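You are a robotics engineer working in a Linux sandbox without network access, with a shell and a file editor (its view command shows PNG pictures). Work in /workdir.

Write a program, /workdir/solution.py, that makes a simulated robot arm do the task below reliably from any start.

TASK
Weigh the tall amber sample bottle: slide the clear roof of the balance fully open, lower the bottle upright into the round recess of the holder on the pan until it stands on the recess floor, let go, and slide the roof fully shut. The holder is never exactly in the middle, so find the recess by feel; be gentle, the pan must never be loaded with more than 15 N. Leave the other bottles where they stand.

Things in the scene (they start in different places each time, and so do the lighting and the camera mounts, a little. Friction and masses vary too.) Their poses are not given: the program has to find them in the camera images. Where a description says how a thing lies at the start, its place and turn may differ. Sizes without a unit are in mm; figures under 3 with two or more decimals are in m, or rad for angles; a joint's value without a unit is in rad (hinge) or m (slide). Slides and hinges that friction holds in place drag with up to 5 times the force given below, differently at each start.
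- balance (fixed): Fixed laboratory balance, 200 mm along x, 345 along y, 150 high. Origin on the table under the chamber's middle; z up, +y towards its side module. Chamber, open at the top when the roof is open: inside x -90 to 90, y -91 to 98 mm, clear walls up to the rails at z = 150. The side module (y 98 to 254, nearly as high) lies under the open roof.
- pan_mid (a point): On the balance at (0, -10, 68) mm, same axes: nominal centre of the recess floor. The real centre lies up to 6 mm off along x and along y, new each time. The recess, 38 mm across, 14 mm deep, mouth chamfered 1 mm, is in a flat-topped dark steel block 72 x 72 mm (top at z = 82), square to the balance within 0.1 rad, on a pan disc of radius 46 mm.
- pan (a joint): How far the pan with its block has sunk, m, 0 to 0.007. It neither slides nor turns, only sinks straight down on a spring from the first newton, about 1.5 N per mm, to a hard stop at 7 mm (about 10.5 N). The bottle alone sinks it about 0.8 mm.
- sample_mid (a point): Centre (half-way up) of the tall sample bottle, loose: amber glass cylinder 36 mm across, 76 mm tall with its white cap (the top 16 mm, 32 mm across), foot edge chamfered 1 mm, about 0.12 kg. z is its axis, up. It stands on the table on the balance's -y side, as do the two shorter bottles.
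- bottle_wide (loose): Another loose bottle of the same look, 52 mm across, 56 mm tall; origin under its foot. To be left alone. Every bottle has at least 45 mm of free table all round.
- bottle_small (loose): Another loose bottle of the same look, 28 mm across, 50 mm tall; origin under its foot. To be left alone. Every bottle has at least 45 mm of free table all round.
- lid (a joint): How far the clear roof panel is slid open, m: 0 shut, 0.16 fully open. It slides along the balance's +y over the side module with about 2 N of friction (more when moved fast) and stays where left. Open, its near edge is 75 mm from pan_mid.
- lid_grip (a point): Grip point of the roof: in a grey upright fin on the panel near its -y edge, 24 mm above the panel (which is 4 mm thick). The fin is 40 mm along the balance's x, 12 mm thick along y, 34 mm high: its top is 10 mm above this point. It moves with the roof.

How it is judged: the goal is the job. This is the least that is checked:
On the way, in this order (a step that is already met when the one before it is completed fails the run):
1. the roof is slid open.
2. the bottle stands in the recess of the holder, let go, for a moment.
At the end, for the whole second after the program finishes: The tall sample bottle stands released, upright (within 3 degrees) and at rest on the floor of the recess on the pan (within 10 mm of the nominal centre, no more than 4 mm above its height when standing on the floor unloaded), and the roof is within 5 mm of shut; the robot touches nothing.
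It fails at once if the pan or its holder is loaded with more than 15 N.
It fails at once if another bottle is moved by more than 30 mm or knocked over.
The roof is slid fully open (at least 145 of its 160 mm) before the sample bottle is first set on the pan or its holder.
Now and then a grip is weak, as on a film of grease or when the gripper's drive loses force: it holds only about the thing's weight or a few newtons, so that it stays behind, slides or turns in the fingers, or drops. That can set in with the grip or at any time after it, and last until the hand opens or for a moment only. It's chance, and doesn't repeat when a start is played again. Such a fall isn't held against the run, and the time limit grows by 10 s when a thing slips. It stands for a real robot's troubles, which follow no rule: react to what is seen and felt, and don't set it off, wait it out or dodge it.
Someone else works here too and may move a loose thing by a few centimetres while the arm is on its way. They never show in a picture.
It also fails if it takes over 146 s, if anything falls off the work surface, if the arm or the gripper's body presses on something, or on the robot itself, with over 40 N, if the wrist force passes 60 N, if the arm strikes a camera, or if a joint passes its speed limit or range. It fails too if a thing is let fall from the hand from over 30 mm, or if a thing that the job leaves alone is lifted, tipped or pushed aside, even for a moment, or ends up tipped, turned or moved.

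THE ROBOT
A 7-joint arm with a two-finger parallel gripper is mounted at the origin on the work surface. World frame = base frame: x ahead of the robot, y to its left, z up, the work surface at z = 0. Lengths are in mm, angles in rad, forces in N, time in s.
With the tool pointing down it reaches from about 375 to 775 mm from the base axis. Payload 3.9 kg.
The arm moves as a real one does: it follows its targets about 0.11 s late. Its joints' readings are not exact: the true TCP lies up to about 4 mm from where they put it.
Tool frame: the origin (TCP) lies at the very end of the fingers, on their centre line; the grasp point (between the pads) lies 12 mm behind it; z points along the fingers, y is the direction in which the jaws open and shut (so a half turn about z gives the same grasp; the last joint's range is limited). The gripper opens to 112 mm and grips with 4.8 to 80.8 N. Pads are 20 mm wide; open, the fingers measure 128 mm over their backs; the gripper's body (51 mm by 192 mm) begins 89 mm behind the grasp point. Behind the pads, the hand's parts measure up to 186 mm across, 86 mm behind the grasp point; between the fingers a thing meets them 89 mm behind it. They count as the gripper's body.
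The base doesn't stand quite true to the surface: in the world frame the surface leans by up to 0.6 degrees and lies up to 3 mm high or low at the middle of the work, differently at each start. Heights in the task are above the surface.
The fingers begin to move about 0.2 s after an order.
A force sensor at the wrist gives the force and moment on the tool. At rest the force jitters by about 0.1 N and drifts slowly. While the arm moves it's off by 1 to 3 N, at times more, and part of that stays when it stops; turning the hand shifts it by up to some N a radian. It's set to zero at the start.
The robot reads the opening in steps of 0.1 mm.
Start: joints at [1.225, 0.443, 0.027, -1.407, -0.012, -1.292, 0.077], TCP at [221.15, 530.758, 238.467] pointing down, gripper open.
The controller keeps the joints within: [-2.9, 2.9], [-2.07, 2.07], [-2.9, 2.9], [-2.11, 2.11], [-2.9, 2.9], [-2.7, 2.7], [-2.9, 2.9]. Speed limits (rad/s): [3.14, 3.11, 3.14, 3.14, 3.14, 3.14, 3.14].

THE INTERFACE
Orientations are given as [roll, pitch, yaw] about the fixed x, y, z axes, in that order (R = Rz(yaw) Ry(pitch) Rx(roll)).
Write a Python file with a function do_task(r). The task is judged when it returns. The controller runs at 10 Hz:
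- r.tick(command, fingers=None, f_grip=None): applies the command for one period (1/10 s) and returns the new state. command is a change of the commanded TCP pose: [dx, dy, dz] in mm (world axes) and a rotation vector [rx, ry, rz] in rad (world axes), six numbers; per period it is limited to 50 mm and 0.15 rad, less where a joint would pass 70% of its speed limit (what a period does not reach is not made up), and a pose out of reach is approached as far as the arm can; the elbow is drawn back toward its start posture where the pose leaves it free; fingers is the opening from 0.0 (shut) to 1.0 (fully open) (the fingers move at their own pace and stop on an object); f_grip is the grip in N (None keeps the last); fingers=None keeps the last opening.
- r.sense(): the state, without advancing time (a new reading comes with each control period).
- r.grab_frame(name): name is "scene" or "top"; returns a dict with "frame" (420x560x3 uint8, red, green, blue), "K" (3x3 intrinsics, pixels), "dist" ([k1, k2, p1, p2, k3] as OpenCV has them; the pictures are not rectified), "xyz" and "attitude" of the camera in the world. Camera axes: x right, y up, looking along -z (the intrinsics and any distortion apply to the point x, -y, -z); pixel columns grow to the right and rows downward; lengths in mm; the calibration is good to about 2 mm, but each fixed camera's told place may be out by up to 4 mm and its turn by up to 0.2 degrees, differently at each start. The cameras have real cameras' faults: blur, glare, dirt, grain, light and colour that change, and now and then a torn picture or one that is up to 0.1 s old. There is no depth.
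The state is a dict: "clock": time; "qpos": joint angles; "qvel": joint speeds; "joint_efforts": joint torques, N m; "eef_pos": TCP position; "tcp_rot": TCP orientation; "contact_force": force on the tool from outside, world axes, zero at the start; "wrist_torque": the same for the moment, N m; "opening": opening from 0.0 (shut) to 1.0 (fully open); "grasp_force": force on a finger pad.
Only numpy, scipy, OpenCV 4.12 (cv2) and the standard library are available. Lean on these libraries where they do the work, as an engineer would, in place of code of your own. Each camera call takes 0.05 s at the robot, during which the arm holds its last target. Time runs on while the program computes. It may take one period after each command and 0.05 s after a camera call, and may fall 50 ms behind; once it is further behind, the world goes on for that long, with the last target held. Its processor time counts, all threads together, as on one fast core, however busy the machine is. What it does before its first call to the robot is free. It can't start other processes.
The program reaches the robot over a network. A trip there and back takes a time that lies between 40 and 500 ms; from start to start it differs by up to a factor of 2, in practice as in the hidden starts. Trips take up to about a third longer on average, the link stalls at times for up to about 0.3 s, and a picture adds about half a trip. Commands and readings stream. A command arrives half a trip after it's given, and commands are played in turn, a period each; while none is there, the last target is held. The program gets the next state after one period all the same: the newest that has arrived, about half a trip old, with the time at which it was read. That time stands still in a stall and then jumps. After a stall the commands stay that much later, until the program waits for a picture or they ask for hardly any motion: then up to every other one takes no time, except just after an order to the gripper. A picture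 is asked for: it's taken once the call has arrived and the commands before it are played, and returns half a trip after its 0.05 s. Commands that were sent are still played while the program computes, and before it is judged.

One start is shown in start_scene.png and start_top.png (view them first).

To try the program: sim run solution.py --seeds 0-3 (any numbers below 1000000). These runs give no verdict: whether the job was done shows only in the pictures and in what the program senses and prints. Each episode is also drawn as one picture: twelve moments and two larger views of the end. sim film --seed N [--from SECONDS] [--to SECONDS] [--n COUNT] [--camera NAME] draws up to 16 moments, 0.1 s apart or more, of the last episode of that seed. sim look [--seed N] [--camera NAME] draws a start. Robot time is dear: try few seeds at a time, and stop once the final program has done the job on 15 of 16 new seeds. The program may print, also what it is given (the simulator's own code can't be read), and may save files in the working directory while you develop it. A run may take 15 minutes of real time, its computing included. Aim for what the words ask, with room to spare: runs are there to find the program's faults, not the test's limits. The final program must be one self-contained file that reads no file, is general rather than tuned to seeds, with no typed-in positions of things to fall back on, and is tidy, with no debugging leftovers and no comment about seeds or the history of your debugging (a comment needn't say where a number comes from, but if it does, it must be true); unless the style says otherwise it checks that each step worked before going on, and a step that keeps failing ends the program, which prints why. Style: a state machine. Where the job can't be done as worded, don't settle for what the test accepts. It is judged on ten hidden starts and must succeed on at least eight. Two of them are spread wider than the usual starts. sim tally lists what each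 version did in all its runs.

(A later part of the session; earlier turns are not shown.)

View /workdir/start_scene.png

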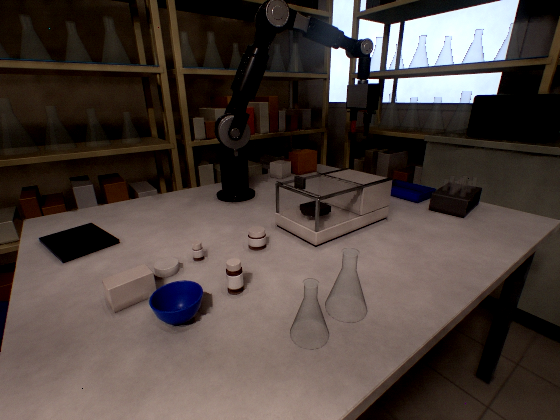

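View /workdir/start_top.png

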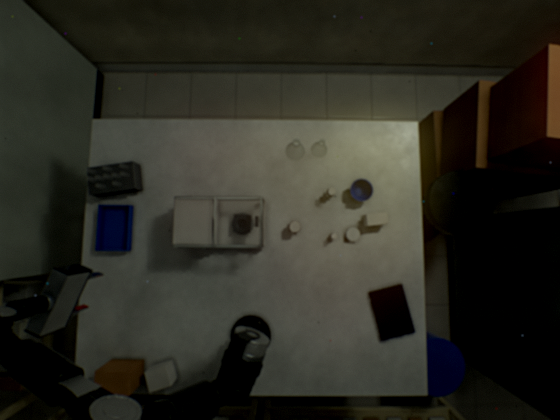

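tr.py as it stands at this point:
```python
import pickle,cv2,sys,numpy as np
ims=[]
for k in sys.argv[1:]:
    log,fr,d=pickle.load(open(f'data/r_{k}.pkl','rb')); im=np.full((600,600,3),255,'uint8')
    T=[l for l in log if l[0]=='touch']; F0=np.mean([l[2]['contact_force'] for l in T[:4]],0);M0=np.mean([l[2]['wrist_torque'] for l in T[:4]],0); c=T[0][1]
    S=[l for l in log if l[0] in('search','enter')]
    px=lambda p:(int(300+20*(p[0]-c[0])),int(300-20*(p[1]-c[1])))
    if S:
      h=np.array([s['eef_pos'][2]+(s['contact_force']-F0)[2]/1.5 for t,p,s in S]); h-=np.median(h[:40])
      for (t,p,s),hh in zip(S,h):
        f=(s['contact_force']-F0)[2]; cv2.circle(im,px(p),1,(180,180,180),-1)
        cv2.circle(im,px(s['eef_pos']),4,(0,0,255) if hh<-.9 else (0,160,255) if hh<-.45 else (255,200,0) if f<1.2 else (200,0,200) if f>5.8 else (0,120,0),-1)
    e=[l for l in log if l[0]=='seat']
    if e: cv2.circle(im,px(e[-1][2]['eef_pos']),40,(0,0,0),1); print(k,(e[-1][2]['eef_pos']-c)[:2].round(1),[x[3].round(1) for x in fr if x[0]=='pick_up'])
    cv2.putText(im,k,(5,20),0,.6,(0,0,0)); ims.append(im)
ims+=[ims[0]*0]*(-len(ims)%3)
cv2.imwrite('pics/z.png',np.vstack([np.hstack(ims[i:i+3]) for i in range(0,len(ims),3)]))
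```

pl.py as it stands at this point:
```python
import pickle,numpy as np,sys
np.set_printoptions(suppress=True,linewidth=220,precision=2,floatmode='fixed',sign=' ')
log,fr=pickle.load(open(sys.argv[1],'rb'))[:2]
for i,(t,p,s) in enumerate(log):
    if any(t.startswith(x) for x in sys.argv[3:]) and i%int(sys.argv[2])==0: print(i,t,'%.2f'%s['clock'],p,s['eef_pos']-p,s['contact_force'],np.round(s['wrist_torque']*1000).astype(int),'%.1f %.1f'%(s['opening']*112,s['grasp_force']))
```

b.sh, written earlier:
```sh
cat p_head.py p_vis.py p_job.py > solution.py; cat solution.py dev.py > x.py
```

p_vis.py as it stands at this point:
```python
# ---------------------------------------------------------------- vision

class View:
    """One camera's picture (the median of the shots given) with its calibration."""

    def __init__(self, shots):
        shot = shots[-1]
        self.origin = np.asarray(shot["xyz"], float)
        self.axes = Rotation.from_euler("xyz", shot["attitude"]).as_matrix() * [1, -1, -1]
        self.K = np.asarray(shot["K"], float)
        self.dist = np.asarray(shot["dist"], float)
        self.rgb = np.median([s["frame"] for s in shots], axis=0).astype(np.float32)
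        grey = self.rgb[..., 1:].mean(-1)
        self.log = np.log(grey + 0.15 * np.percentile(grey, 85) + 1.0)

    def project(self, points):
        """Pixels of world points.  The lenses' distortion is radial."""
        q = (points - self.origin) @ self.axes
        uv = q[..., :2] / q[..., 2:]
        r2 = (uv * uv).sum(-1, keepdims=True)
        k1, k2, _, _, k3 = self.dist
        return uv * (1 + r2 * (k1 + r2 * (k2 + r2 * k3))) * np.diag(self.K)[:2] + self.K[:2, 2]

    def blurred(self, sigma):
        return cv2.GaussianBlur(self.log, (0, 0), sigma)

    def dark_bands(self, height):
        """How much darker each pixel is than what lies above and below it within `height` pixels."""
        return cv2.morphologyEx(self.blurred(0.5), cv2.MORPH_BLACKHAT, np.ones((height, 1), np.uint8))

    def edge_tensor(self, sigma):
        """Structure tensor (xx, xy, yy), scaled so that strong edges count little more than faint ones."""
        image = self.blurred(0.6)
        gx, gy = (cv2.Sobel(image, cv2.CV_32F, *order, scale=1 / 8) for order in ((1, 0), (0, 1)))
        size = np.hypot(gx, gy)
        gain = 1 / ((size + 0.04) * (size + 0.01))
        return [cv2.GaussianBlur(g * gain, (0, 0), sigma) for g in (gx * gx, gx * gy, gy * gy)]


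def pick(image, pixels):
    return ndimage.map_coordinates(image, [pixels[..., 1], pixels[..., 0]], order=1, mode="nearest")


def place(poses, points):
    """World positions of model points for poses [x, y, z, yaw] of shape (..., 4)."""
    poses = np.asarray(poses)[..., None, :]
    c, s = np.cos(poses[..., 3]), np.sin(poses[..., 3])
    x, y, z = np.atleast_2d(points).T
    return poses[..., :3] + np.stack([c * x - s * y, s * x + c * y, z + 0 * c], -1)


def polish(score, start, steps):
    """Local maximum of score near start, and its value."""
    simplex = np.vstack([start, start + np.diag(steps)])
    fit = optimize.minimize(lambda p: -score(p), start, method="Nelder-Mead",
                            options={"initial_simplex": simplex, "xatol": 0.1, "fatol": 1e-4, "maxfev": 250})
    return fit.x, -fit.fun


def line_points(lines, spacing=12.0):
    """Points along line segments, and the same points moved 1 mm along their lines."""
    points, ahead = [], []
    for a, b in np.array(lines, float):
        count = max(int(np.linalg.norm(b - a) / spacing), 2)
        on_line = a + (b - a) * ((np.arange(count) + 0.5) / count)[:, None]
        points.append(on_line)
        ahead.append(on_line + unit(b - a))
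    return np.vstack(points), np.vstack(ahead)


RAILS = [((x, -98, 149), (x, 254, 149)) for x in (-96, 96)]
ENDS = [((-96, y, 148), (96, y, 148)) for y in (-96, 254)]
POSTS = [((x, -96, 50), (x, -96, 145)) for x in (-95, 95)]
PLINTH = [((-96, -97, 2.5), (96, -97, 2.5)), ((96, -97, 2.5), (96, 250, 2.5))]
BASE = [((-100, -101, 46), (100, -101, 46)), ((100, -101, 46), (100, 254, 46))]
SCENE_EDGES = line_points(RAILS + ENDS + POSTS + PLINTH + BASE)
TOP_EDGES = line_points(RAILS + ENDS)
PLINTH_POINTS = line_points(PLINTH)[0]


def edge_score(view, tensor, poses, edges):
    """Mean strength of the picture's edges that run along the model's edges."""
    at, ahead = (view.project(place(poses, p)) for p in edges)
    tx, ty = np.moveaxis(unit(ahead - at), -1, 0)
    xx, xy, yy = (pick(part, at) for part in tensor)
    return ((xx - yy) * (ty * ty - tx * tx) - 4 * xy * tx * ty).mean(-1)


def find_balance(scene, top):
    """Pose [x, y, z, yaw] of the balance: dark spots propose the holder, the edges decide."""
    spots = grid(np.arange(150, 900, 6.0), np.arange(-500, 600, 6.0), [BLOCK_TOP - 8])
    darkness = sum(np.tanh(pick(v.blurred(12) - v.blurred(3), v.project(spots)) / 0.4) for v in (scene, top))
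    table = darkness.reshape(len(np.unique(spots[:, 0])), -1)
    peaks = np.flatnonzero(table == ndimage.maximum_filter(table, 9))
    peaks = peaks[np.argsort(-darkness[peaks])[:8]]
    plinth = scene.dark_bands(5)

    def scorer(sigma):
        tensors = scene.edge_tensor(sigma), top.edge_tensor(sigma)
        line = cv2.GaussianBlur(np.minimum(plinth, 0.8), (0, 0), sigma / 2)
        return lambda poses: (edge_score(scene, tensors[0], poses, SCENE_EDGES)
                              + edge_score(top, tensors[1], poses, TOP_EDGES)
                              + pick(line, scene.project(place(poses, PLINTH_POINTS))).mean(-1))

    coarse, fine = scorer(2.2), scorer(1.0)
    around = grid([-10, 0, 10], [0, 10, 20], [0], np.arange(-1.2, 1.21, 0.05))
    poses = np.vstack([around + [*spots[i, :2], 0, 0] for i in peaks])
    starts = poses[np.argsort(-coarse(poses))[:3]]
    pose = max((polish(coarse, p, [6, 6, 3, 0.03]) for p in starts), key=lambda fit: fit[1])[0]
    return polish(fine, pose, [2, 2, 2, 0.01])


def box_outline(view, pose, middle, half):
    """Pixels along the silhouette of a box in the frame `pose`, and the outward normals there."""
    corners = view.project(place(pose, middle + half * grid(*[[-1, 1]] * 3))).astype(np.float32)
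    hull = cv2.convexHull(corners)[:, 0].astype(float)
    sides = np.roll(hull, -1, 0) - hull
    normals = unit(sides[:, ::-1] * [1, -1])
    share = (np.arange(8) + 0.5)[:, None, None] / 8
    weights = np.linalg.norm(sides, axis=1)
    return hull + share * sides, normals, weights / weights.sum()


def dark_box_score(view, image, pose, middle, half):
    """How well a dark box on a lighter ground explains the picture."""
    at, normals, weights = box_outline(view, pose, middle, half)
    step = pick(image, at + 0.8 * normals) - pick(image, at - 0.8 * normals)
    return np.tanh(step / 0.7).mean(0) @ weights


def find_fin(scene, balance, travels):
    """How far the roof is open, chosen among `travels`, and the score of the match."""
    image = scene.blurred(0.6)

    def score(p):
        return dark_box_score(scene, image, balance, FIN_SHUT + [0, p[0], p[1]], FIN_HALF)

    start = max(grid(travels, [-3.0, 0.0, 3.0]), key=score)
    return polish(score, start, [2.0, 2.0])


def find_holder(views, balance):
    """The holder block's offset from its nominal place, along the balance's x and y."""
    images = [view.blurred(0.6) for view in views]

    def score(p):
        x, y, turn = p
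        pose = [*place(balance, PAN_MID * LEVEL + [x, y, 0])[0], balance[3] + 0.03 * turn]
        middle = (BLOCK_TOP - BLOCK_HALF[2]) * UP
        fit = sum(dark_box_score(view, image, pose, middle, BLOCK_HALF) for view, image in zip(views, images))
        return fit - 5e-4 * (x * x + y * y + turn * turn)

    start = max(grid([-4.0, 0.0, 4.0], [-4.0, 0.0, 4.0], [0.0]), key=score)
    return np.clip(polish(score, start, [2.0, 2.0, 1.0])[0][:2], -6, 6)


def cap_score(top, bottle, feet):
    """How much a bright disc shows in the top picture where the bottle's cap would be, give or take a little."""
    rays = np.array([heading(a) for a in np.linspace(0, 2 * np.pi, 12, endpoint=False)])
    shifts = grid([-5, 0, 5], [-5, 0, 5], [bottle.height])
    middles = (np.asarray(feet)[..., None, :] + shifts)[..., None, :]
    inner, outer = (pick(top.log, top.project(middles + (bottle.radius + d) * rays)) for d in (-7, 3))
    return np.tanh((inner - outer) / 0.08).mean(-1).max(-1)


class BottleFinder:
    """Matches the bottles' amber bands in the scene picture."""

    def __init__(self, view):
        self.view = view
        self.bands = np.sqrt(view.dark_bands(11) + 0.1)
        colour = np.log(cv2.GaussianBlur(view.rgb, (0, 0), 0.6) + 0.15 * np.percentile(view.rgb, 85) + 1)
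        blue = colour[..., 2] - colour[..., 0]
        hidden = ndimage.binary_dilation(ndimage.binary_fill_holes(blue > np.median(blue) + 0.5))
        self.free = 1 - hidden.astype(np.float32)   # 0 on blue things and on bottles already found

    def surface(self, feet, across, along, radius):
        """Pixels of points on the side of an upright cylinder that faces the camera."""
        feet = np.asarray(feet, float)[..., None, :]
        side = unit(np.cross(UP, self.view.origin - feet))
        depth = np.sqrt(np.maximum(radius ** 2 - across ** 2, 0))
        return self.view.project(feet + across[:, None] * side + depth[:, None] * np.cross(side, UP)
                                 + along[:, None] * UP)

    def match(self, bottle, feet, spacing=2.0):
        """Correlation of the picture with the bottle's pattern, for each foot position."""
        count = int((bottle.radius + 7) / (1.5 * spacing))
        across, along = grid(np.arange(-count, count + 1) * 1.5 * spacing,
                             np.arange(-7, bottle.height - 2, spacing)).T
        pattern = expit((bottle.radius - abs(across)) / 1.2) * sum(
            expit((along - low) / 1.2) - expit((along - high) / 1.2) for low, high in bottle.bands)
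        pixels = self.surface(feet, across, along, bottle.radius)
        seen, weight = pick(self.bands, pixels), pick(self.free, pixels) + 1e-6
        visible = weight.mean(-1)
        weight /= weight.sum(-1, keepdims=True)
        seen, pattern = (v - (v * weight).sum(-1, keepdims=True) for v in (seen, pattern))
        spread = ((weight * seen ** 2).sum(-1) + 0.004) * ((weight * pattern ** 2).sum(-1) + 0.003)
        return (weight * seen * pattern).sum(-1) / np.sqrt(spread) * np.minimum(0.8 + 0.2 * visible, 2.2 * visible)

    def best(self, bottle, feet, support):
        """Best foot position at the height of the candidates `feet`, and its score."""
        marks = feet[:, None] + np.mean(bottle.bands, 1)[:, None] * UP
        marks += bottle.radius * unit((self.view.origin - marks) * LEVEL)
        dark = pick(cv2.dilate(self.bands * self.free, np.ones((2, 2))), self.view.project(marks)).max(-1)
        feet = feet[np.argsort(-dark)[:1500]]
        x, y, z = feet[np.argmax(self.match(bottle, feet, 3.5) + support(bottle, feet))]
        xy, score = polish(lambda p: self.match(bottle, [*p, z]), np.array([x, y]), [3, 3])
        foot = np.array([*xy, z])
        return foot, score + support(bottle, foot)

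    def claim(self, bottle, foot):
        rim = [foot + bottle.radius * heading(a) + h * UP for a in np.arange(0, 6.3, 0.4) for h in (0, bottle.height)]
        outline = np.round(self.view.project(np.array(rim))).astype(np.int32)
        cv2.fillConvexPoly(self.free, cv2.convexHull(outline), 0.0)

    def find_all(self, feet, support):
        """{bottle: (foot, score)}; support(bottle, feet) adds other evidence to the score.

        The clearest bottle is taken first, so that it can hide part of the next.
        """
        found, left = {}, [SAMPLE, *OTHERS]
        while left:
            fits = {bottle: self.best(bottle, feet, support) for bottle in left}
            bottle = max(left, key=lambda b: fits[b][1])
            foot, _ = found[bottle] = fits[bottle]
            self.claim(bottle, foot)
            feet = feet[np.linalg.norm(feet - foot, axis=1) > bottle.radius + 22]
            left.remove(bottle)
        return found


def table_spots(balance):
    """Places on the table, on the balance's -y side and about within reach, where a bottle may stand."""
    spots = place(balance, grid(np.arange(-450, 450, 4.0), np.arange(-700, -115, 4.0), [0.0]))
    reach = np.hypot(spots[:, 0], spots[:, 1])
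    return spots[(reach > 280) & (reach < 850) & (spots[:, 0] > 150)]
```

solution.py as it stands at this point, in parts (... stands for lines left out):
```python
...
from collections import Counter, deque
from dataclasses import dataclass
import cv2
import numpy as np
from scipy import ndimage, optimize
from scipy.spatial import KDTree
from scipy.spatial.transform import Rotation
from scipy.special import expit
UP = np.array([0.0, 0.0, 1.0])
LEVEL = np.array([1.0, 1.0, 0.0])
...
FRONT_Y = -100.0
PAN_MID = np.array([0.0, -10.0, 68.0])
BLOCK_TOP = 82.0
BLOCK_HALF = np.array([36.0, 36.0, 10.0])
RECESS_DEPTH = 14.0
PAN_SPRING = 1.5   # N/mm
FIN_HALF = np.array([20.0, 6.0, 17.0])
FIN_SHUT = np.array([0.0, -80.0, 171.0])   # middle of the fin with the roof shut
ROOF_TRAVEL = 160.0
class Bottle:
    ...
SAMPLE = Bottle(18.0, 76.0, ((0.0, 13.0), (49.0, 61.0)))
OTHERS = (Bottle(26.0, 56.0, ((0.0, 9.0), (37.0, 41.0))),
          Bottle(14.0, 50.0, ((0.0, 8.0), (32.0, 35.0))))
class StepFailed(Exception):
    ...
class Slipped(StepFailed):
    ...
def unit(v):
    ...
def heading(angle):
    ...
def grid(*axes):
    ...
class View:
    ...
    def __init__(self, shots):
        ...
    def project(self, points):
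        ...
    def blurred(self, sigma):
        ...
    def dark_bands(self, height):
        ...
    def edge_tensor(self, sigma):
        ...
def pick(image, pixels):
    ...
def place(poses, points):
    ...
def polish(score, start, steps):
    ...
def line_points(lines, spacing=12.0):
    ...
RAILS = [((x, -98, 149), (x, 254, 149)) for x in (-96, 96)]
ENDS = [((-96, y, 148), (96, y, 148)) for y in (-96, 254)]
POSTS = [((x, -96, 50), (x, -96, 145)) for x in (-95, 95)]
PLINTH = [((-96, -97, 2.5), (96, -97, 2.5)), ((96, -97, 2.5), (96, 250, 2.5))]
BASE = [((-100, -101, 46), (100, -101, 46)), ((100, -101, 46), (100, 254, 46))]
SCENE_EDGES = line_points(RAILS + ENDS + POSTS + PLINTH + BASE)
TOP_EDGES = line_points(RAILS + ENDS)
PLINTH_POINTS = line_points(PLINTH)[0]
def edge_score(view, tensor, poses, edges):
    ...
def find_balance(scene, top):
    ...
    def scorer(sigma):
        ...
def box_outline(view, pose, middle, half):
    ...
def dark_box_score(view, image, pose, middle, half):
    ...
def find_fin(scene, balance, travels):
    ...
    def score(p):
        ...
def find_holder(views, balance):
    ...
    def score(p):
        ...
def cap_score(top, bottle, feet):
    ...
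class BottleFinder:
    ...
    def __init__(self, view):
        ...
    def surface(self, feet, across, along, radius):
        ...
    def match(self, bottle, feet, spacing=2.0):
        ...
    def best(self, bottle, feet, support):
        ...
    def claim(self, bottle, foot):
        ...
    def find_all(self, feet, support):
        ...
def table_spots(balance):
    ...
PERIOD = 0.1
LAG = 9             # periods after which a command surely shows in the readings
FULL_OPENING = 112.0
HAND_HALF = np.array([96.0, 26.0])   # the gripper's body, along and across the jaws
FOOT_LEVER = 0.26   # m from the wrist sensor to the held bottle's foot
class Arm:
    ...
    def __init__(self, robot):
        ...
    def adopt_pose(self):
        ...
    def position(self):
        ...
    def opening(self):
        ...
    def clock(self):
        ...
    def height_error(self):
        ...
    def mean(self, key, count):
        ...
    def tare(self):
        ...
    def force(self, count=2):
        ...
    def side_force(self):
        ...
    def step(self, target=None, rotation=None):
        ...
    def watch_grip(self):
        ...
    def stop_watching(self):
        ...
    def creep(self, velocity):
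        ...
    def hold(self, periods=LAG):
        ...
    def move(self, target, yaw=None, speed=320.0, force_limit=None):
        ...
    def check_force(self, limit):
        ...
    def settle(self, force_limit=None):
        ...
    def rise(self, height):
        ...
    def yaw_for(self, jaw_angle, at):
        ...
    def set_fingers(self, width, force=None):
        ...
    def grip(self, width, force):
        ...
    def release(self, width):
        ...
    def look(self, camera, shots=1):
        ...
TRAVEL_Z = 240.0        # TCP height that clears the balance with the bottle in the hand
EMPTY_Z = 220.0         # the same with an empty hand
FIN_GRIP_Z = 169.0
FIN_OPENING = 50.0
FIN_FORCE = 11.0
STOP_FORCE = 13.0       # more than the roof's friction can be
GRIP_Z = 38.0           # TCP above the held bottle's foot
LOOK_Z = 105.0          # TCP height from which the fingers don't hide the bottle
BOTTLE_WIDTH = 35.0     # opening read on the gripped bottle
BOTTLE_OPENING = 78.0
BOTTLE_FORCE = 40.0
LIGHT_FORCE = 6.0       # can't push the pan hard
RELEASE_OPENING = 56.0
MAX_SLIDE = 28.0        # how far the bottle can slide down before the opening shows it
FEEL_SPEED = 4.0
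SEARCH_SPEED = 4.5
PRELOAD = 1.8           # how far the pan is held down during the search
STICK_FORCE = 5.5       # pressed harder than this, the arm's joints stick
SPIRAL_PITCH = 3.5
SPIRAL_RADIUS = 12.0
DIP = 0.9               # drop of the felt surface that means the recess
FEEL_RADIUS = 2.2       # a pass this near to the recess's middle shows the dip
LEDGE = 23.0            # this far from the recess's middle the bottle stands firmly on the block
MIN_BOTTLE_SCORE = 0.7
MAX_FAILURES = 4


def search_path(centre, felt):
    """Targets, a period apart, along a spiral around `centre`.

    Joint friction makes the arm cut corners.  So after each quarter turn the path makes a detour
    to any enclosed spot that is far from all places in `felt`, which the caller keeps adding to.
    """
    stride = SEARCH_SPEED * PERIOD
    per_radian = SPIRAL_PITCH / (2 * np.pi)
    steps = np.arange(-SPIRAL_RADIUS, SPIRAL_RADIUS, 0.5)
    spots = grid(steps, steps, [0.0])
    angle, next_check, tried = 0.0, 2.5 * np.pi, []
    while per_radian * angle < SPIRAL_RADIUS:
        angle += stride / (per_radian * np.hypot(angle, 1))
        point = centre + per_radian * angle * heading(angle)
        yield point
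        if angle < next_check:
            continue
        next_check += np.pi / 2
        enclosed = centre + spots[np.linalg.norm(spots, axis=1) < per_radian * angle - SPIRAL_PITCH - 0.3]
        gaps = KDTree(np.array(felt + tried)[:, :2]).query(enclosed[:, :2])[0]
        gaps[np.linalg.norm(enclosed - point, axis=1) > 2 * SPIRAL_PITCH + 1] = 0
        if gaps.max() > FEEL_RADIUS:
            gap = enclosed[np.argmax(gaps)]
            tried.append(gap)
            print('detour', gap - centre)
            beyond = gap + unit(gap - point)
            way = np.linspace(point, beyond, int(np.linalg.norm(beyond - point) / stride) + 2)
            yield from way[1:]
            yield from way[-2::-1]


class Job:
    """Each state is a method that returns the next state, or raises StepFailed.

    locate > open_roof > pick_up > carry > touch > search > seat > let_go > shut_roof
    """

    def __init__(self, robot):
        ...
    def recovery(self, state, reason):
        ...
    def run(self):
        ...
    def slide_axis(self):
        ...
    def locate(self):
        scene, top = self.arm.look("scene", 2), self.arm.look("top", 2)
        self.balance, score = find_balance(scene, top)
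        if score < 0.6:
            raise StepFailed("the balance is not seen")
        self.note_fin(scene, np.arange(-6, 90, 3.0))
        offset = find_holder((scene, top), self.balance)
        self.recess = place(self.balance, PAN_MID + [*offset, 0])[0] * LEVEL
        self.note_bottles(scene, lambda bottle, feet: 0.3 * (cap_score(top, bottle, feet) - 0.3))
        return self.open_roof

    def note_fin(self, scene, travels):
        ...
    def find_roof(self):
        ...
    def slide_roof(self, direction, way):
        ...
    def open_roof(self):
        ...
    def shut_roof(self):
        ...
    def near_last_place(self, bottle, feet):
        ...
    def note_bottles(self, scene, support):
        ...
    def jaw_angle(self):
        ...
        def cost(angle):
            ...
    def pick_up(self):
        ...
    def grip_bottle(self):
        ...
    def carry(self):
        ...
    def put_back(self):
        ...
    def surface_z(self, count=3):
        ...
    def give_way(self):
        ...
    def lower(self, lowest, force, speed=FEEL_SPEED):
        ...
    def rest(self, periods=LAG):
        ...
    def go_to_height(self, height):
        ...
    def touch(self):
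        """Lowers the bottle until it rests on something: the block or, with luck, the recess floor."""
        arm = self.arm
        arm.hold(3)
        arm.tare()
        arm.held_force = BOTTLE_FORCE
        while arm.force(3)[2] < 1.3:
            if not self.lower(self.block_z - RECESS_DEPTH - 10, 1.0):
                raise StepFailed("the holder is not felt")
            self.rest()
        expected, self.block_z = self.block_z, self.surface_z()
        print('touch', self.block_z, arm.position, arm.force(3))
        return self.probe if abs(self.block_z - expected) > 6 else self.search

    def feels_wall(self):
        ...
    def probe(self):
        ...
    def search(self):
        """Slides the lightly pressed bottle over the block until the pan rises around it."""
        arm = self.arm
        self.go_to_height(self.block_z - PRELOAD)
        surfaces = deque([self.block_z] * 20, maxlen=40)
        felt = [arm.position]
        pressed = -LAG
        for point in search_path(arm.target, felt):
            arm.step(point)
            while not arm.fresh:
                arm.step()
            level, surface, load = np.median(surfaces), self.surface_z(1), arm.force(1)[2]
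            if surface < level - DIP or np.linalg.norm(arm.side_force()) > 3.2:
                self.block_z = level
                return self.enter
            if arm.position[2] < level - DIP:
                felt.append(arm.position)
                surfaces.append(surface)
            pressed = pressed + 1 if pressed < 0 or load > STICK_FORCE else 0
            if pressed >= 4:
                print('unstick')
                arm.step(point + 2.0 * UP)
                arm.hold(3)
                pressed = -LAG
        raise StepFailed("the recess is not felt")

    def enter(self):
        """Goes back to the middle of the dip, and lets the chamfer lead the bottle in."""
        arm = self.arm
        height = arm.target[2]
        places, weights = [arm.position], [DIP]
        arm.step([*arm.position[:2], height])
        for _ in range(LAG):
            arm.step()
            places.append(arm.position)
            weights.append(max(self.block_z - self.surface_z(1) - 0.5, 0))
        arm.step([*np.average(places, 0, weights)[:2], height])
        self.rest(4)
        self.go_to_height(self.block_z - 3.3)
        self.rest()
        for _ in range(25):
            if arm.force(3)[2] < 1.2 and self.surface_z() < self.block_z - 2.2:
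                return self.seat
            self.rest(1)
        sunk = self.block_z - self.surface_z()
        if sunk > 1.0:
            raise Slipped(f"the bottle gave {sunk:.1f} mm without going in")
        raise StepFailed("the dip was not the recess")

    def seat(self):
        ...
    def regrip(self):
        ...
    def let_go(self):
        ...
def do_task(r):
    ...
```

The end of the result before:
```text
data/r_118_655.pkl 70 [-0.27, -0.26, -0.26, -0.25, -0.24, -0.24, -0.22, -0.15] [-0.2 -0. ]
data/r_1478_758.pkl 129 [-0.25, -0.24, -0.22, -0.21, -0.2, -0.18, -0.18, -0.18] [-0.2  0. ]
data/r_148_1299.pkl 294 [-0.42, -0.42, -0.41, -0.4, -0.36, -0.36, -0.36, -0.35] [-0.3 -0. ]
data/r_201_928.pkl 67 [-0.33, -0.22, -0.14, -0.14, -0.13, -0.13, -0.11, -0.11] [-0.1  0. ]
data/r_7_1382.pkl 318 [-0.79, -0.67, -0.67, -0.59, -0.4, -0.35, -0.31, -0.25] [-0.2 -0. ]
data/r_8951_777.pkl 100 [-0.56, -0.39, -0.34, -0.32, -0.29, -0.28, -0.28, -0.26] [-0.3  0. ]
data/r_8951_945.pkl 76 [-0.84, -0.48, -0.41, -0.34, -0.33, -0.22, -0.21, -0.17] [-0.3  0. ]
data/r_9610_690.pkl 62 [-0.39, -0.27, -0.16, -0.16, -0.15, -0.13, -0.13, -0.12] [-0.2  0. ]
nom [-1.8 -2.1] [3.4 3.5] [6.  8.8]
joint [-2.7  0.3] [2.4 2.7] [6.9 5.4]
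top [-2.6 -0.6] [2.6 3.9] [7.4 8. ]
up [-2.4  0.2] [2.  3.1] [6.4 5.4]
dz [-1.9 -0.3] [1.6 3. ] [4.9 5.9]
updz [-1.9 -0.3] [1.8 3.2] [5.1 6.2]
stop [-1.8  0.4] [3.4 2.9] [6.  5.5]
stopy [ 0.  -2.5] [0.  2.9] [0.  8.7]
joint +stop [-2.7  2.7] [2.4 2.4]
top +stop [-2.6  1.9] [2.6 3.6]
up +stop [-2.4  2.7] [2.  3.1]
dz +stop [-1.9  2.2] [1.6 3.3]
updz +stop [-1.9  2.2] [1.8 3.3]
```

```bash
cd /workdir; python3 - <<'E'
s=open('p_job.py').read()
def rep(a,b,n=1):
    global s
    assert s.count(a)>=1,a
    s=s.replace(a,b)
def between(a,b,new):
    global s
    i=s.index(a); j=s.index(b,i); s=s[:i]+new+s[j:]
rep("SPIRAL_RADIUS = 12.0\n","SPIRALS = ((10.0, 1), (13.0, -1))   # radius and sense of turning of the passes\n")
rep("DIP = 0.9 ","DIP = 0.55")
rep("FEEL_RADIUS = 2.2","FEEL_RADIUS = 2.1")
rep("FEEL_SPEED = 4.0\n","FEEL_SPEED = 4.0\nTOUCH_SPEED = 3.0\n")
between("def search_path","class Job:",'''def stroke(start, end):
    """Search targets, a period apart, on the straight way from start to end."""
    return np.linspace(start, end, int(np.linalg.norm(end - start) / (SEARCH_SPEED * PERIOD)) + 2)[1:]


def spiral(centre, radius, sense, felt):
    """Search targets, a period apart, along a spiral.

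    Joint friction makes the arm cut corners.  So after each quarter turn the path makes a detour
    to any enclosed spot that is far from all places in `felt`, which the caller keeps adding to.
    """
    per_radian = SPIRAL_PITCH / (2 * np.pi)
    steps = np.arange(-radius, radius, 0.5)
    spots = grid(steps, steps, [0.0])
    angle, next_check, tried = 0.0, 2.5 * np.pi, []
    while per_radian * angle < radius:
        angle += SEARCH_SPEED * PERIOD / (per_radian * np.hypot(angle, 1))
        point = centre + per_radian * angle * heading(sense * angle)
        yield point
        if angle < next_check:
            continue
        next_check += np.pi / 2
        enclosed = centre + spots[np.linalg.norm(spots, axis=1) < per_radian * angle - SPIRAL_PITCH - 0.3]
        gaps = KDTree(np.array(felt + tried)[:, :2]).query(enclosed[:, :2])[0]
        gaps[np.linalg.norm(enclosed - point, axis=1) > 2 * SPIRAL_PITCH + 1] = 0
        if gaps.max() > FEEL_RADIUS:
            gap = enclosed[np.argmax(gaps)]
            tried.append(gap)
            print('detour', gap - centre)
            beyond = gap + unit(gap - point)
            yield from stroke(point, beyond)
            yield from stroke(beyond, point)
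    yield from stroke(point, centre)


def search_path(centre, felt):
    """All passes of the search.

    When the arm turns outward its shoulder follows later than its elbow, which would lift the bottle
    off the block; the path is lowered there.
    """
    last_reach = turning_reach = np.inf
    for radius, sense in SPIRALS:
        for point in spiral(centre, radius, sense, felt):
            reach = np.hypot(point[0], point[1])
            if reach < last_reach:
                turning_reach = reach
            last_reach = reach
            yield point - np.interp(reach - turning_reach, [0.2, 1, 3, 5], [0, 1.3, 1.3, 0]) * UP


''')
rep('''            if arm.position[2] < level - DIP:
''','''            if load > 1.2 and surface > level - DIP / 2:
''')
rep("self.surface_z(1) - 0.5, 0)","self.surface_z(1) - 0.35, 0)")
rep('''            if not self.lower(self.block_z - RECESS_DEPTH - 10, 1.0):
''','''            if not (self.lower(self.block_z + 6, 0.9)
                    or self.lower(self.block_z - RECESS_DEPTH - 10, 0.9, TOUCH_SPEED)):
''')
rep("PAN_MID + [*offset, 0]","PAN_MID + [*(offset + HOLDER_BIAS), 0]")
open('p_job.py','w').write(s)
s=open('p_vis.py').read()
between("def find_holder","def cap_score",'''def find_holder(scene, top, balance):
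    """The holder block's offset from its nominal place, along the balance's x and y."""
    scene_image, top_image = scene.blurred(0.6), top.blurred(0.6)
    middle = (BLOCK_TOP - BLOCK_HALF[2]) * UP

    def score(p):
        x, y, turn, scene_lift = p
        pose = np.array([*place(balance, PAN_MID * LEVEL + [x, y, 0])[0], balance[3] + 0.03 * turn])
        return (dark_box_score(scene, scene_image, pose, middle + 2 * scene_lift * UP, BLOCK_HALF)
                + dark_box_score(top, top_image, pose, middle, BLOCK_HALF) - 5e-4 * p @ p)

    start = max(grid([-4.0, 0.0, 4.0], [-4.0, 0.0, 4.0], [0.0], [0.0]), key=score)
    return np.clip(polish(score, start, [2.0, 2.0, 1.0, 1.0])[0][:2], -6, 6)


''')
open('p_vis.py','w').write(s)
s=open('p_job.py').read()
rep("find_holder((scene, top), self","find_holder(scene, top, self")
rep("LEDGE =","HOLDER_BIAS = np.array([-2.0, 0.0])   # mean offset of the recess as felt from the holder as seen\nLEDGE =")
open('p_job.py','w').write(s)
E
sh b.sh; sim run x.py --seeds 11,12,14-19 | tee o.txt; python3 tr.py $(grep -o '[0-9]*_[0-9]* open_roof' o.txt | cut -d' ' -f1) >/dev/null
```

View /workdir/pics/z.png

```text
seed 11: ran (75.46 s, 1.41 s of it while the program computed)
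  peaks (forces smoothed over 0.04 s; joint_speed as a share of its limit): {'wrist_N': 24.84, 'joint_speed': 0.33}
  printed:
    travel 157.42546235093505
    touch 118.58665649757845 [520.96 193.43 116.23] [-0.39 -0.87  3.5 ]
    seat 13.603864772570446 [522.05 191.   103.02] [ 0.13 -0.39  2.89]
    gap 0.3438307030572787
    Done after 73.8 s: the bottle is in the recess and the roof is shut.
    8951_698 open_roof@3 pick_up@17 carry@28 touch@35 search@46 enter@48 seat@51 let_go@55 shut_roof@58
    recess error [ 1.41 -2.09]
    peak pan force 4.3
seed 12: ran (82.58 s, 1.38 s of it while the program computed)
  peaks (forces smoothed over 0.04 s; joint_speed as a share of its limit): {'wrist_N': 23.08, 'joint_speed': 0.52}
  printed:
    travel 157.83203436280073
    touch 119.73835701925408 [496.54  52.91 116.82] [-0.64 -0.25  4.34]
    seat 13.904624647819162 [498.43  45.69 103.71] [-0.46  0.44  3.23]
    gap 0.5285520865050444
    Done after 80.7 s: the bottle is in the recess and the roof is shut.
    7_755 open_roof@4 pick_up@19 carry@29 touch@36 search@46 enter@54 seat@58 let_go@62 shut_roof@65
    recess error [ 2.18 -6.93]
    peak pan force 5.3
seed 14: ran (72.49 s, 1.27 s of it while the program computed)
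  peaks (forces smoothed over 0.04 s; joint_speed as a share of its limit): {'wrist_N': 24.22, 'joint_speed': 0.42}
  printed:
    travel 158.25673144740037
    touch 119.96224569433295 [509.41   4.11 117.41] [-0.28 -0.28  3.82]
    seat 13.925471090040375 [513.04   1.03 103.96] [-0.44  0.22  3.08]
    gap 0.5939185921395449
    Done after 70.7 s: the bottle is in the recess and the roof is shut.
    1347_664 open_roof@3 pick_up@18 carry@27 touch@33 search@43 enter@46 seat@49 let_go@53 shut_roof@56
    recess error [ 3.86 -2.8 ]
    peak pan force 4.1
seed 15: ran (76.14 s, 1.72 s of it while the program computed)
  peaks (forces smoothed over 0.04 s; joint_speed as a share of its limit): {'wrist_N': 22.1, 'joint_speed': 0.45}
  printed:
    travel 156.11414653806614
    26.4 s: pick_up failed: the grip fell from 40 to 22 N
    touch 121.46788957020426 [667.83  16.84 119.18] [ 0.07 -0.5   3.36]
    seat 13.82569122838025 [670.05  13.6  105.22] [ 0.68 -0.27  3.6 ]
    gap 0.3429561402456329
    Done after 74.5 s: the bottle is in the recess and the roof is shut.
    9793_697 open_roof@3 pick_up@18 carry@34 touch@40 search@49 enter@52 seat@54 let_go@58 shut_roof@61
    recess error [ 2.39 -2.97]
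    peak pan force 6.4
seed 16: ran (79.75 s, 1.81 s of it while the program computed)
  peaks (forces smoothed over 0.04 s; joint_speed as a share of its limit): {'wrist_N': 27.29, 'joint_speed': 0.52}; upsets: ['sample was moved 20 mm at 9.7 s']
  printed:
    travel 155.54811631894123
    touch 105.11742462917974 [603.69 -34.73 102.4 ] [-0.77 -0.28  4.06]
    walled
    seat 14.179819119252429 [603.   -34.6  103.82] [0.38 0.21 1.58]
    gap 0.4663439854003002
    Done after 77.9 s: the bottle is in the recess and the roof is shut.
    2036_713 open_roof@4 pick_up@20 carry@32 touch@38 probe@54 seat@58 let_go@60 shut_roof@63
    recess error [-2.01 -1.46]
    peak pan force 5.7
seed 17: ran (98.07 s, 1.27 s of it while the program computed)
  peaks (forces smoothed over 0.04 s; joint_speed as a share of its limit): {'wrist_N': 22.93, 'joint_speed': 0.53}
  printed:
    travel 155.67704505099735
    touch 121.15376000517833 [591.57 -27.37 118.87] [-0.63  0.16  3.36]
    49.9 s: enter failed: the bottle gave 2.0 mm without going in
    touch 120.16735824117373 [591.6  -27.35 117.58] [-0.3  -0.11  3.8 ]
    seat 13.735000635504207 [592.87 -30.01 104.46] [-0.02 -0.49  2.95]
    gap 0.47106758478597044
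    Done after 96.3 s: the bottle is in the recess and the roof is shut.
    703_922 open_roof@3 pick_up@19 carry@28 touch@33 search@43 enter@45 regrip@50 touch@66 search@70 enter@72 seat@75 let_go@79 shut_roof@82
    recess error [ 1.46 -2.45]
    peak pan force 5.9
seed 18: ran (73.4 s, 1.6 s of it while the program computed)
  peaks (forces smoothed over 0.04 s; joint_speed as a share of its limit): {'wrist_N': 30.0, 'joint_speed': 0.58}; upsets: ['sample was moved 35 mm at 20.6 s']
  printed:
    travel 155.16889498061167
    touch 120.98147744934785 [443.08  38.34 118.6 ] [-0.05 -0.3   3.57]
    seat 13.778896715756701 [442.97  35.74 104.91] [-0.16 -0.19  3.44]
    gap 0.564986782718421
    Done after 71.6 s: the bottle is in the recess and the roof is shut.
    492_663 open_roof@4 pick_up@18 carry@29 touch@35 search@45 enter@47 seat@49 let_go@54 shut_roof@56
    recess error [ 0.17 -2.33]
    peak pan force 4.1
seed 19: ran (96.32 s, 1.93 s of it while the program computed)
  peaks (forces smoothed over 0.04 s; joint_speed as a share of its limit): {'wrist_N': 19.1, 'joint_speed': 0.41}
  printed:
    travel 157.45556048313247
    28.6 s: pick_up failed: the grip fell from 40 to 34 N
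    36.1 s: pick_up failed: the grip fell from 40 to 36 N
    touch 109.59920134273877 [632.   128.26 107.23] [-0.33  0.69  3.52]
    walled
    seat 14.154402150851823 [631.36 127.38 108.93] [-0.02 -0.01  0.57]
    70.0 s: seat failed: the floor is not felt, 14.2 mm below the block's top
    gap 0.30687034439367267
    Done after 94.6 s: the bottle is in the recess and the roof is shut.
    2288_883 open_roof@4 pick_up@19 carry@44 touch@51 probe@64 seat@68 regrip@70 let_go@77 shut_roof@80
    recess error [-0.79 -0.17]
    peak pan force 5.8
seed 11 drawn, picture: /workdir/pics/film_40_11.png
seed 12 drawn, picture: /workdir/pics/film_40_12.png
seed 14 drawn, picture: /workdir/pics/film_40_14.png
seed 15 drawn, picture: /workdir/pics/film_40_15.png
seed 16 drawn, picture: /workdir/pics/film_40_16.png
seed 17 drawn, picture: /workdir/pics/film_40_17.png
seed 18 drawn, picture: /workdir/pics/film_40_18.png
seed 19 drawn, picture: /workdir/pics/film_40_19.png
8 run
```

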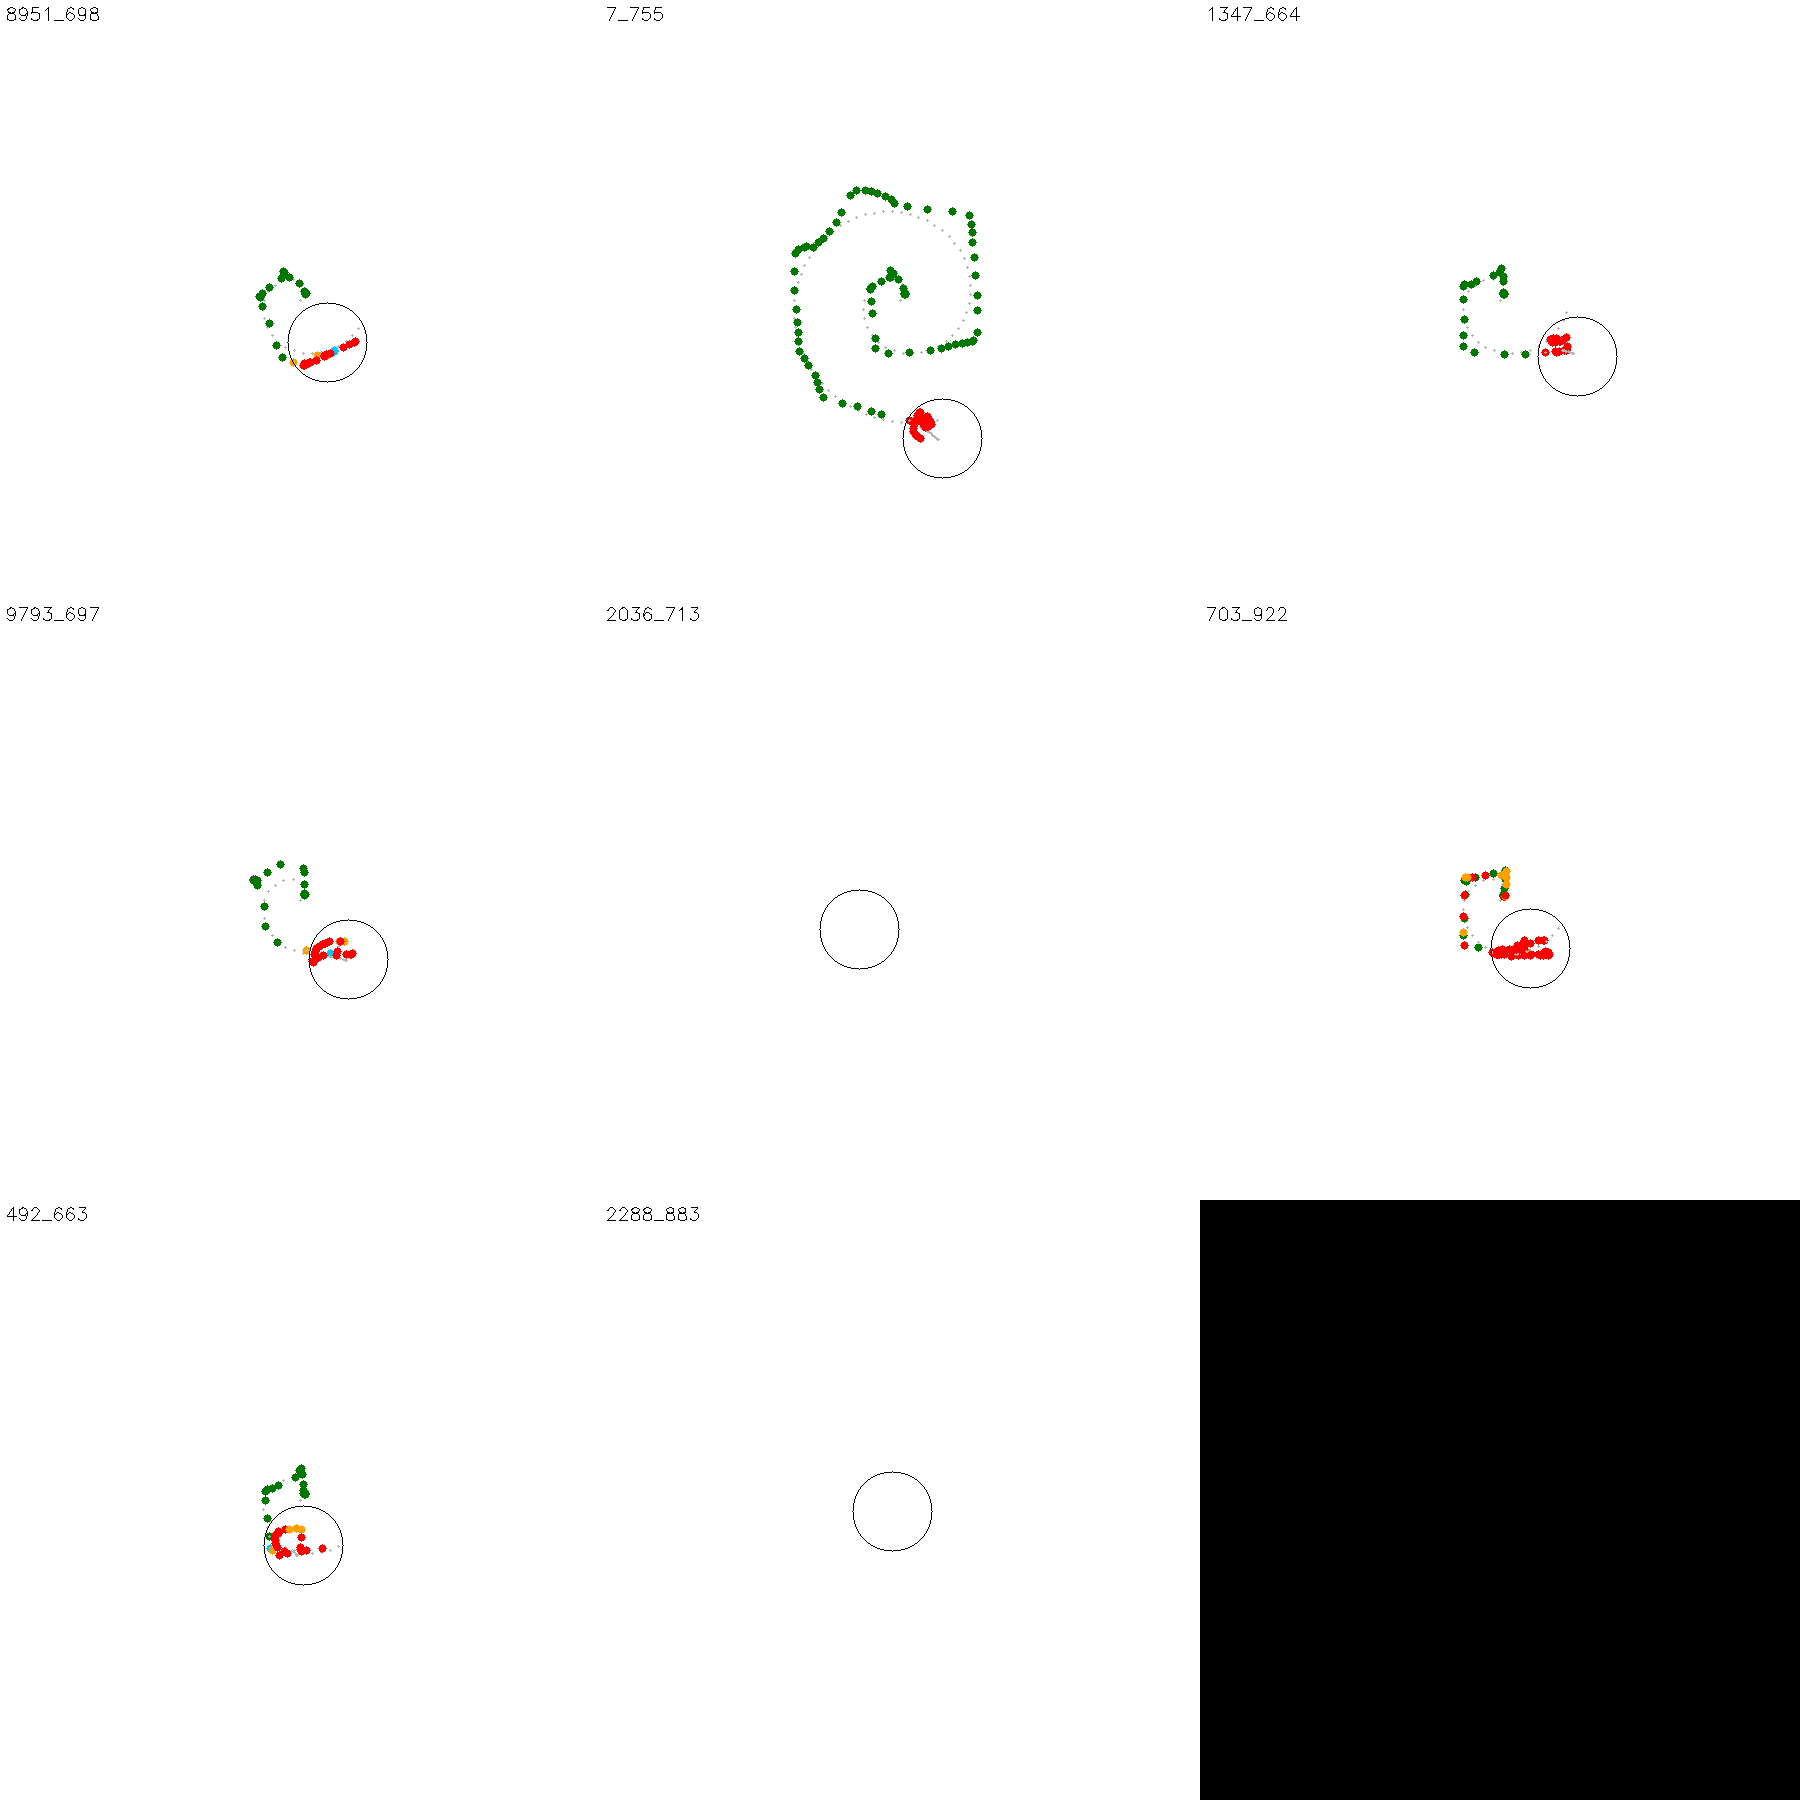

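```bash
cd /workdir; python3 pl.py data/r_703_922.pkl 2 enter | head -27; python3 pl.py data/r_2288_883.pkl 2 probe seat; python3 - <<'E'
import pickle,glob,numpy as np
for f in sorted(glob.glob('data/r_*.pkl')):
    log,_,_=pickle.load(open(f,'rb'))
    g=np.array([s['grasp_force'] for t,p,s in log if t in('carry','touch','search','enter','seat','probe')])
    if len(g): print(f[5:],g.min().round(2),np.percentile(g,5).round(2),(g<39.5).sum(),end=' | ')
E
```

```text
408 enter 45.02 [592.84 -30.23 119.24] [ 0.09 -0.07  0.59] [-0.65 -0.06 -1.48] [  7 -23  -6] 35.1 40.0
410 enter 45.21 [592.84 -30.23 119.24] [ 0.73 -0.03  0.42] [-0.88 -0.16 -1.43] [ -3 -22 -16] 35.1 40.0
412 enter 45.42 [592.84 -30.23 119.24] [ 0.97 -0.09  0.56] [-1.24  0.20 -1.57] [  83  103    6] 35.1 40.0
414 enter 45.61 [592.84 -30.23 119.24] [ 0.96 -0.06  0.54] [-1.27  0.23 -1.52] [ 89 109 -12] 35.1 40.0
416 enter 45.83 [592.84 -30.23 119.24] [ 0.58 -0.07  0.31] [-0.87 -0.16 -1.65] [  5 -19  -8] 35.1 40.0
418 enter 46.01 [593.50 -30.21 119.24] [-0.89  0.61 -0.36] [-0.57 -0.00 -1.40] [ 37 -13 -26] 35.1 40.0
420 enter 46.22 [593.50 -30.21 119.24] [-1.25  0.35 -0.58] [-0.72 -0.26 -1.15] [ 15 -28  -5] 35.1 40.0
422 enter 46.42 [593.50 -30.21 119.24] [-0.90  0.37 -0.62] [-0.52 -0.05 -1.40] [ 14 -23  -3] 35.1 40.0
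424 enter 46.62 [593.50 -30.21 117.87] [-0.90  0.37  0.77] [-0.48 -0.19 -1.33] [ 14 -10 -15] 35.1 40.0
426 enter 46.82 [593.50 -30.21 117.87] [-0.84  0.40  0.99] [-0.41 -0.24 -1.30] [  6 -43 -27] 35.1 40.0
428 enter 47.02 [593.50 -30.21 117.87] [-0.21  0.62  1.35] [-0.48 -0.17 -1.52] [ 22 -40  -3] 35.1 40.0
430 enter 47.12 [593.50 -30.21 117.87] [ 0.08  0.60  1.34] [-0.51 -0.12 -1.34] [ -6 -32   7] 35.1 40.0
432 enter 47.42 [593.50 -30.21 117.87] [ 0.13  0.02  1.35] [-0.67 -0.18 -1.30] [ 28  -4 -16] 35.1 40.0
434 enter 47.62 [593.50 -30.21 117.87] [ 0.12 -0.02  1.32] [-0.60 -0.07 -1.39] [37 12 -3] 35.1 40.0
436 enter 47.80 [593.50 -30.21 117.87] [ 0.14  0.04  1.32] [-0.59 -0.18 -1.40] [ 47   6   1] 35.1 40.0
438 enter 48.02 [593.50 -30.21 117.87] [ 0.15 -0.01  1.35] [-0.58 -0.09 -1.34] [ 53  -6 -12] 35.1 40.0
440 enter 48.21 [593.50 -30.21 117.87] [ 0.14  0.01  1.34] [-0.58 -0.05 -1.30] [40 12 -9] 35.1 40.0
442 enter 48.42 [593.50 -30.21 117.87] [ 0.15  0.02  1.35] [-0.54 -0.04 -1.45] [34 13 -5] 35.1 40.0
444 enter 48.61 [593.50 -30.21 117.87] [ 0.26  0.04  1.32] [-1.08  0.11 -1.29] [ 78 122 -10] 35.1 40.0
446 enter 48.83 [593.50 -30.21 117.87] [ 0.25 -0.00  1.31] [-1.03 -0.02 -1.32] [ 81 115  -8] 35.1 40.0
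448 enter 48.99 [593.50 -30.21 117.87] [ 0.23 -0.02  1.30] [-1.10 -0.06 -1.33] [ 78 128 -18] 35.1 40.0
450 enter 49.22 [593.50 -30.21 117.87] [ 0.25  0.01  1.29] [-1.06  0.00 -1.35] [ 67 114 -19] 35.1 40.0
452 enter 49.42 [593.50 -30.21 117.87] [ 0.28  0.02  1.35] [-1.12  0.02 -1.38] [ 86 131  -1] 35.1 40.0
454 enter 49.62 [593.50 -30.21 117.87] [ 0.24  0.02  1.32] [-1.01  0.02 -1.23] [ 66 133 -23] 35.1 40.0
456 enter 49.83 [593.50 -30.21 117.87] [ 0.26  0.04  1.32] [-1.15  0.07 -1.34] [ 96 122 -20] 35.1 40.0
680 enter 72.22 [591.01 -30.19 118.08] [ 1.26 -0.14  1.35] [-0.82 -0.39 -1.51] [  4 -29 -11] 35.1 40.0
682 enter 72.41 [591.01 -30.19 118.08] [ 1.88 -0.17  0.47] [-0.89 -0.17 -1.54] [  1 -28 -19] 35.1 40.0
582 probe 64.62 [ 631.72  127.95  111.96] [ 0.27  0.25 -4.76] [-0.30  0.82  2.55] [ 115    5    5] 34.9 40.0
584 probe 64.82 [ 631.72  127.95  111.96] [ 0.25  0.26 -4.81] [-0.26  0.64  2.52] [ 110    7    4] 34.9 40.0
586 probe 65.01 [ 631.72  127.95  111.96] [ 0.21  0.36 -4.80] [ 1.07  0.30  2.37] [ -22 -239   11] 34.9 40.0
588 probe 65.21 [ 631.76  127.94  111.96] [-0.84 -0.06 -3.97] [ 3.06  0.05  1.00] [ -34 -832    4] 34.9 40.0
590 probe 65.41 [ 631.93  127.94  111.96] [-1.01 -0.05 -2.24] [ 2.57 -0.26 -1.56] [-134 -723  -18] 34.9 40.0
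592 probe 65.61 [ 632.18  127.89  111.96] [-1.24 -0.07 -0.44] [ 0.96  0.00 -1.10] [ -61 -318   -9] 34.9 40.0
594 probe 65.82 [ 632.53  127.81  111.96] [-1.41  0.06  0.29] [-0.02  0.31 -1.07] [ 2  4  0] 34.9 40.0
596 probe 66.01 [ 632.88  127.74  111.96] [-1.30  0.29  0.57] [-0.13  0.23 -0.82] [11 20 -2] 34.9 40.0
598 probe 66.22 [ 633.24  127.66  111.96] [-0.93  0.52  1.08] [ 0.05  0.03 -0.94] [ 7  7  0] 34.9 40.0
600 probe 66.40 [ 633.59  127.59  111.96] [-0.81  0.74  1.42] [-0.58 -0.17 -0.90] [-94 123   5] 34.9 40.0
602 probe 66.61 [ 633.94  127.51  111.96] [-1.01  0.82  1.72] [-1.63 -0.49 -1.09] [-139  401   -5] 34.9 40.0
604 probe 66.80 [ 631.97  127.91  111.96] [ 1.11  0.52  2.12] [-2.87 -0.44 -1.34] [-140  739  -22] 34.9 40.0
606 probe 67.01 [ 631.82  127.88  111.96] [ 1.41  1.07  2.41] [-4.21 -1.82 -1.42] [-493 1079  -22] 34.9 40.0
608 probe 67.20 [ 631.58  127.80  111.96] [ 1.71  0.99  2.45] [-5.41 -1.19 -1.48] [-306 1364   -3] 34.9 40.0
610 probe 67.41 [ 631.26  127.72  111.96] [ 2.00  1.08  2.45] [-5.38 -1.29 -1.45] [-312 1374    8] 34.9 40.0
612 probe 67.58 [ 630.95  127.65  111.96] [ 2.31  1.16  2.47] [-5.29 -1.22 -1.45] [-318 1386   13] 34.9 40.0
614 seat 67.81 [ 630.63  127.57  111.80] [ 2.40  1.11  2.30] [-2.39 -1.57 -0.42] [-365  551   -9] 34.9 40.0
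616 seat 67.99 [ 630.50  127.51  111.00] [ 1.99  1.11  1.60] [-0.47 -0.52 -0.84] [-132   98    3] 34.9 40.0
618 seat 68.22 [ 630.49  127.50  110.20] [ 0.78  0.92  1.23] [-0.07  0.05 -0.99] [-18 -24  -6] 34.9 40.0
620 seat 68.42 [ 630.49  127.50  109.40] [ 0.52  0.80  1.40] [ 1.48 -0.62 -0.98] [-166 -345    8] 34.9 40.0
622 seat 68.58 [ 630.53  127.48  108.60] [ 0.45  0.80  1.83] [ 1.87 -0.65 -0.69] [-222 -503  -12] 34.9 40.0
624 seat 68.81 [ 630.62  127.44  107.80] [ 0.24  0.52  2.24] [ 1.96 -0.02 -0.98] [ -43 -507   -6] 34.9 40.0
626 seat 69.01 [ 630.71  127.43  107.00] [ 0.10 -0.05  2.74] [ 1.63  0.03 -0.89] [  18 -379  -12] 34.9 40.0
628 seat 69.20 [ 630.76  127.43  106.60] [ 0.08 -0.18  2.91] [ 0.91  0.35 -0.84] [  58 -229   -5] 34.9 40.0
630 seat 69.41 [ 630.76  127.43  106.60] [ 0.12 -0.08  2.67] [ 0.06  0.04 -0.83] [  0 -25   9] 34.9 40.0
632 seat 69.61 [ 630.76  127.43  106.60] [ 0.43 -0.03  2.50] [-0.08 -0.01 -0.60] [-8 26 14] 34.9 40.0
634 seat 69.81 [ 630.76  127.43  106.60] [ 0.58 -0.04  2.54] [-0.17  0.09 -0.47] [-16  33  -2] 34.9 40.0
636 seat 70.00 [ 630.76  127.43  106.60] [ 0.60 -0.05  2.33] [-0.08 -0.15 -0.40] [  7  -9 -13] 34.9 40.0
r_1040_611.pkl 40.0 40.0 0 | r_118_655.pkl 39.96 39.97 0 | r_1347_664.pkl 39.99 40.0 0 | r_1478_758.pkl 39.92 39.94 0 | r_148_1299.pkl 39.98 39.99 0 | r_148_544.pkl 27.31 27.31 212 | r_148_673.pkl 39.99 39.99 0 | r_201_706.pkl 39.98 39.98 0 | r_201_928.pkl 4.8 39.98 5 | r_2036_713.pkl 39.99 39.99 0 | r_2288_883.pkl 39.99 40.0 0 | r_22_662.pkl 39.98 39.98 0 | r_22_666.pkl 4.79 4.79 36 | r_2358_652.pkl 39.98 39.98 0 | r_2953_718.pkl 39.99 39.99 0 | r_2953_897.pkl 4.8 39.99 5 | r_492_663.pkl 40.0 40.0 0 | r_703_922.pkl 39.99 39.99 0 | r_749_778.pkl 3.04 39.98 11 | r_7_1382.pkl 40.0 40.0 0 | r_7_281.pkl 16.43 16.43 19 | r_7_755.pkl 40.0 40.0 0 | r_8897_628.pkl 39.99 39.99 0 | r_8951_698.pkl 40.0 40.0 0 | r_8951_777.pkl 40.0 40.0 0 | r_8951_945.pkl 4.8 40.0 5 | r_9610_690.pkl 39.97 39.98 0 | r_9793_697.pkl 39.98 39.99 0 |
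```

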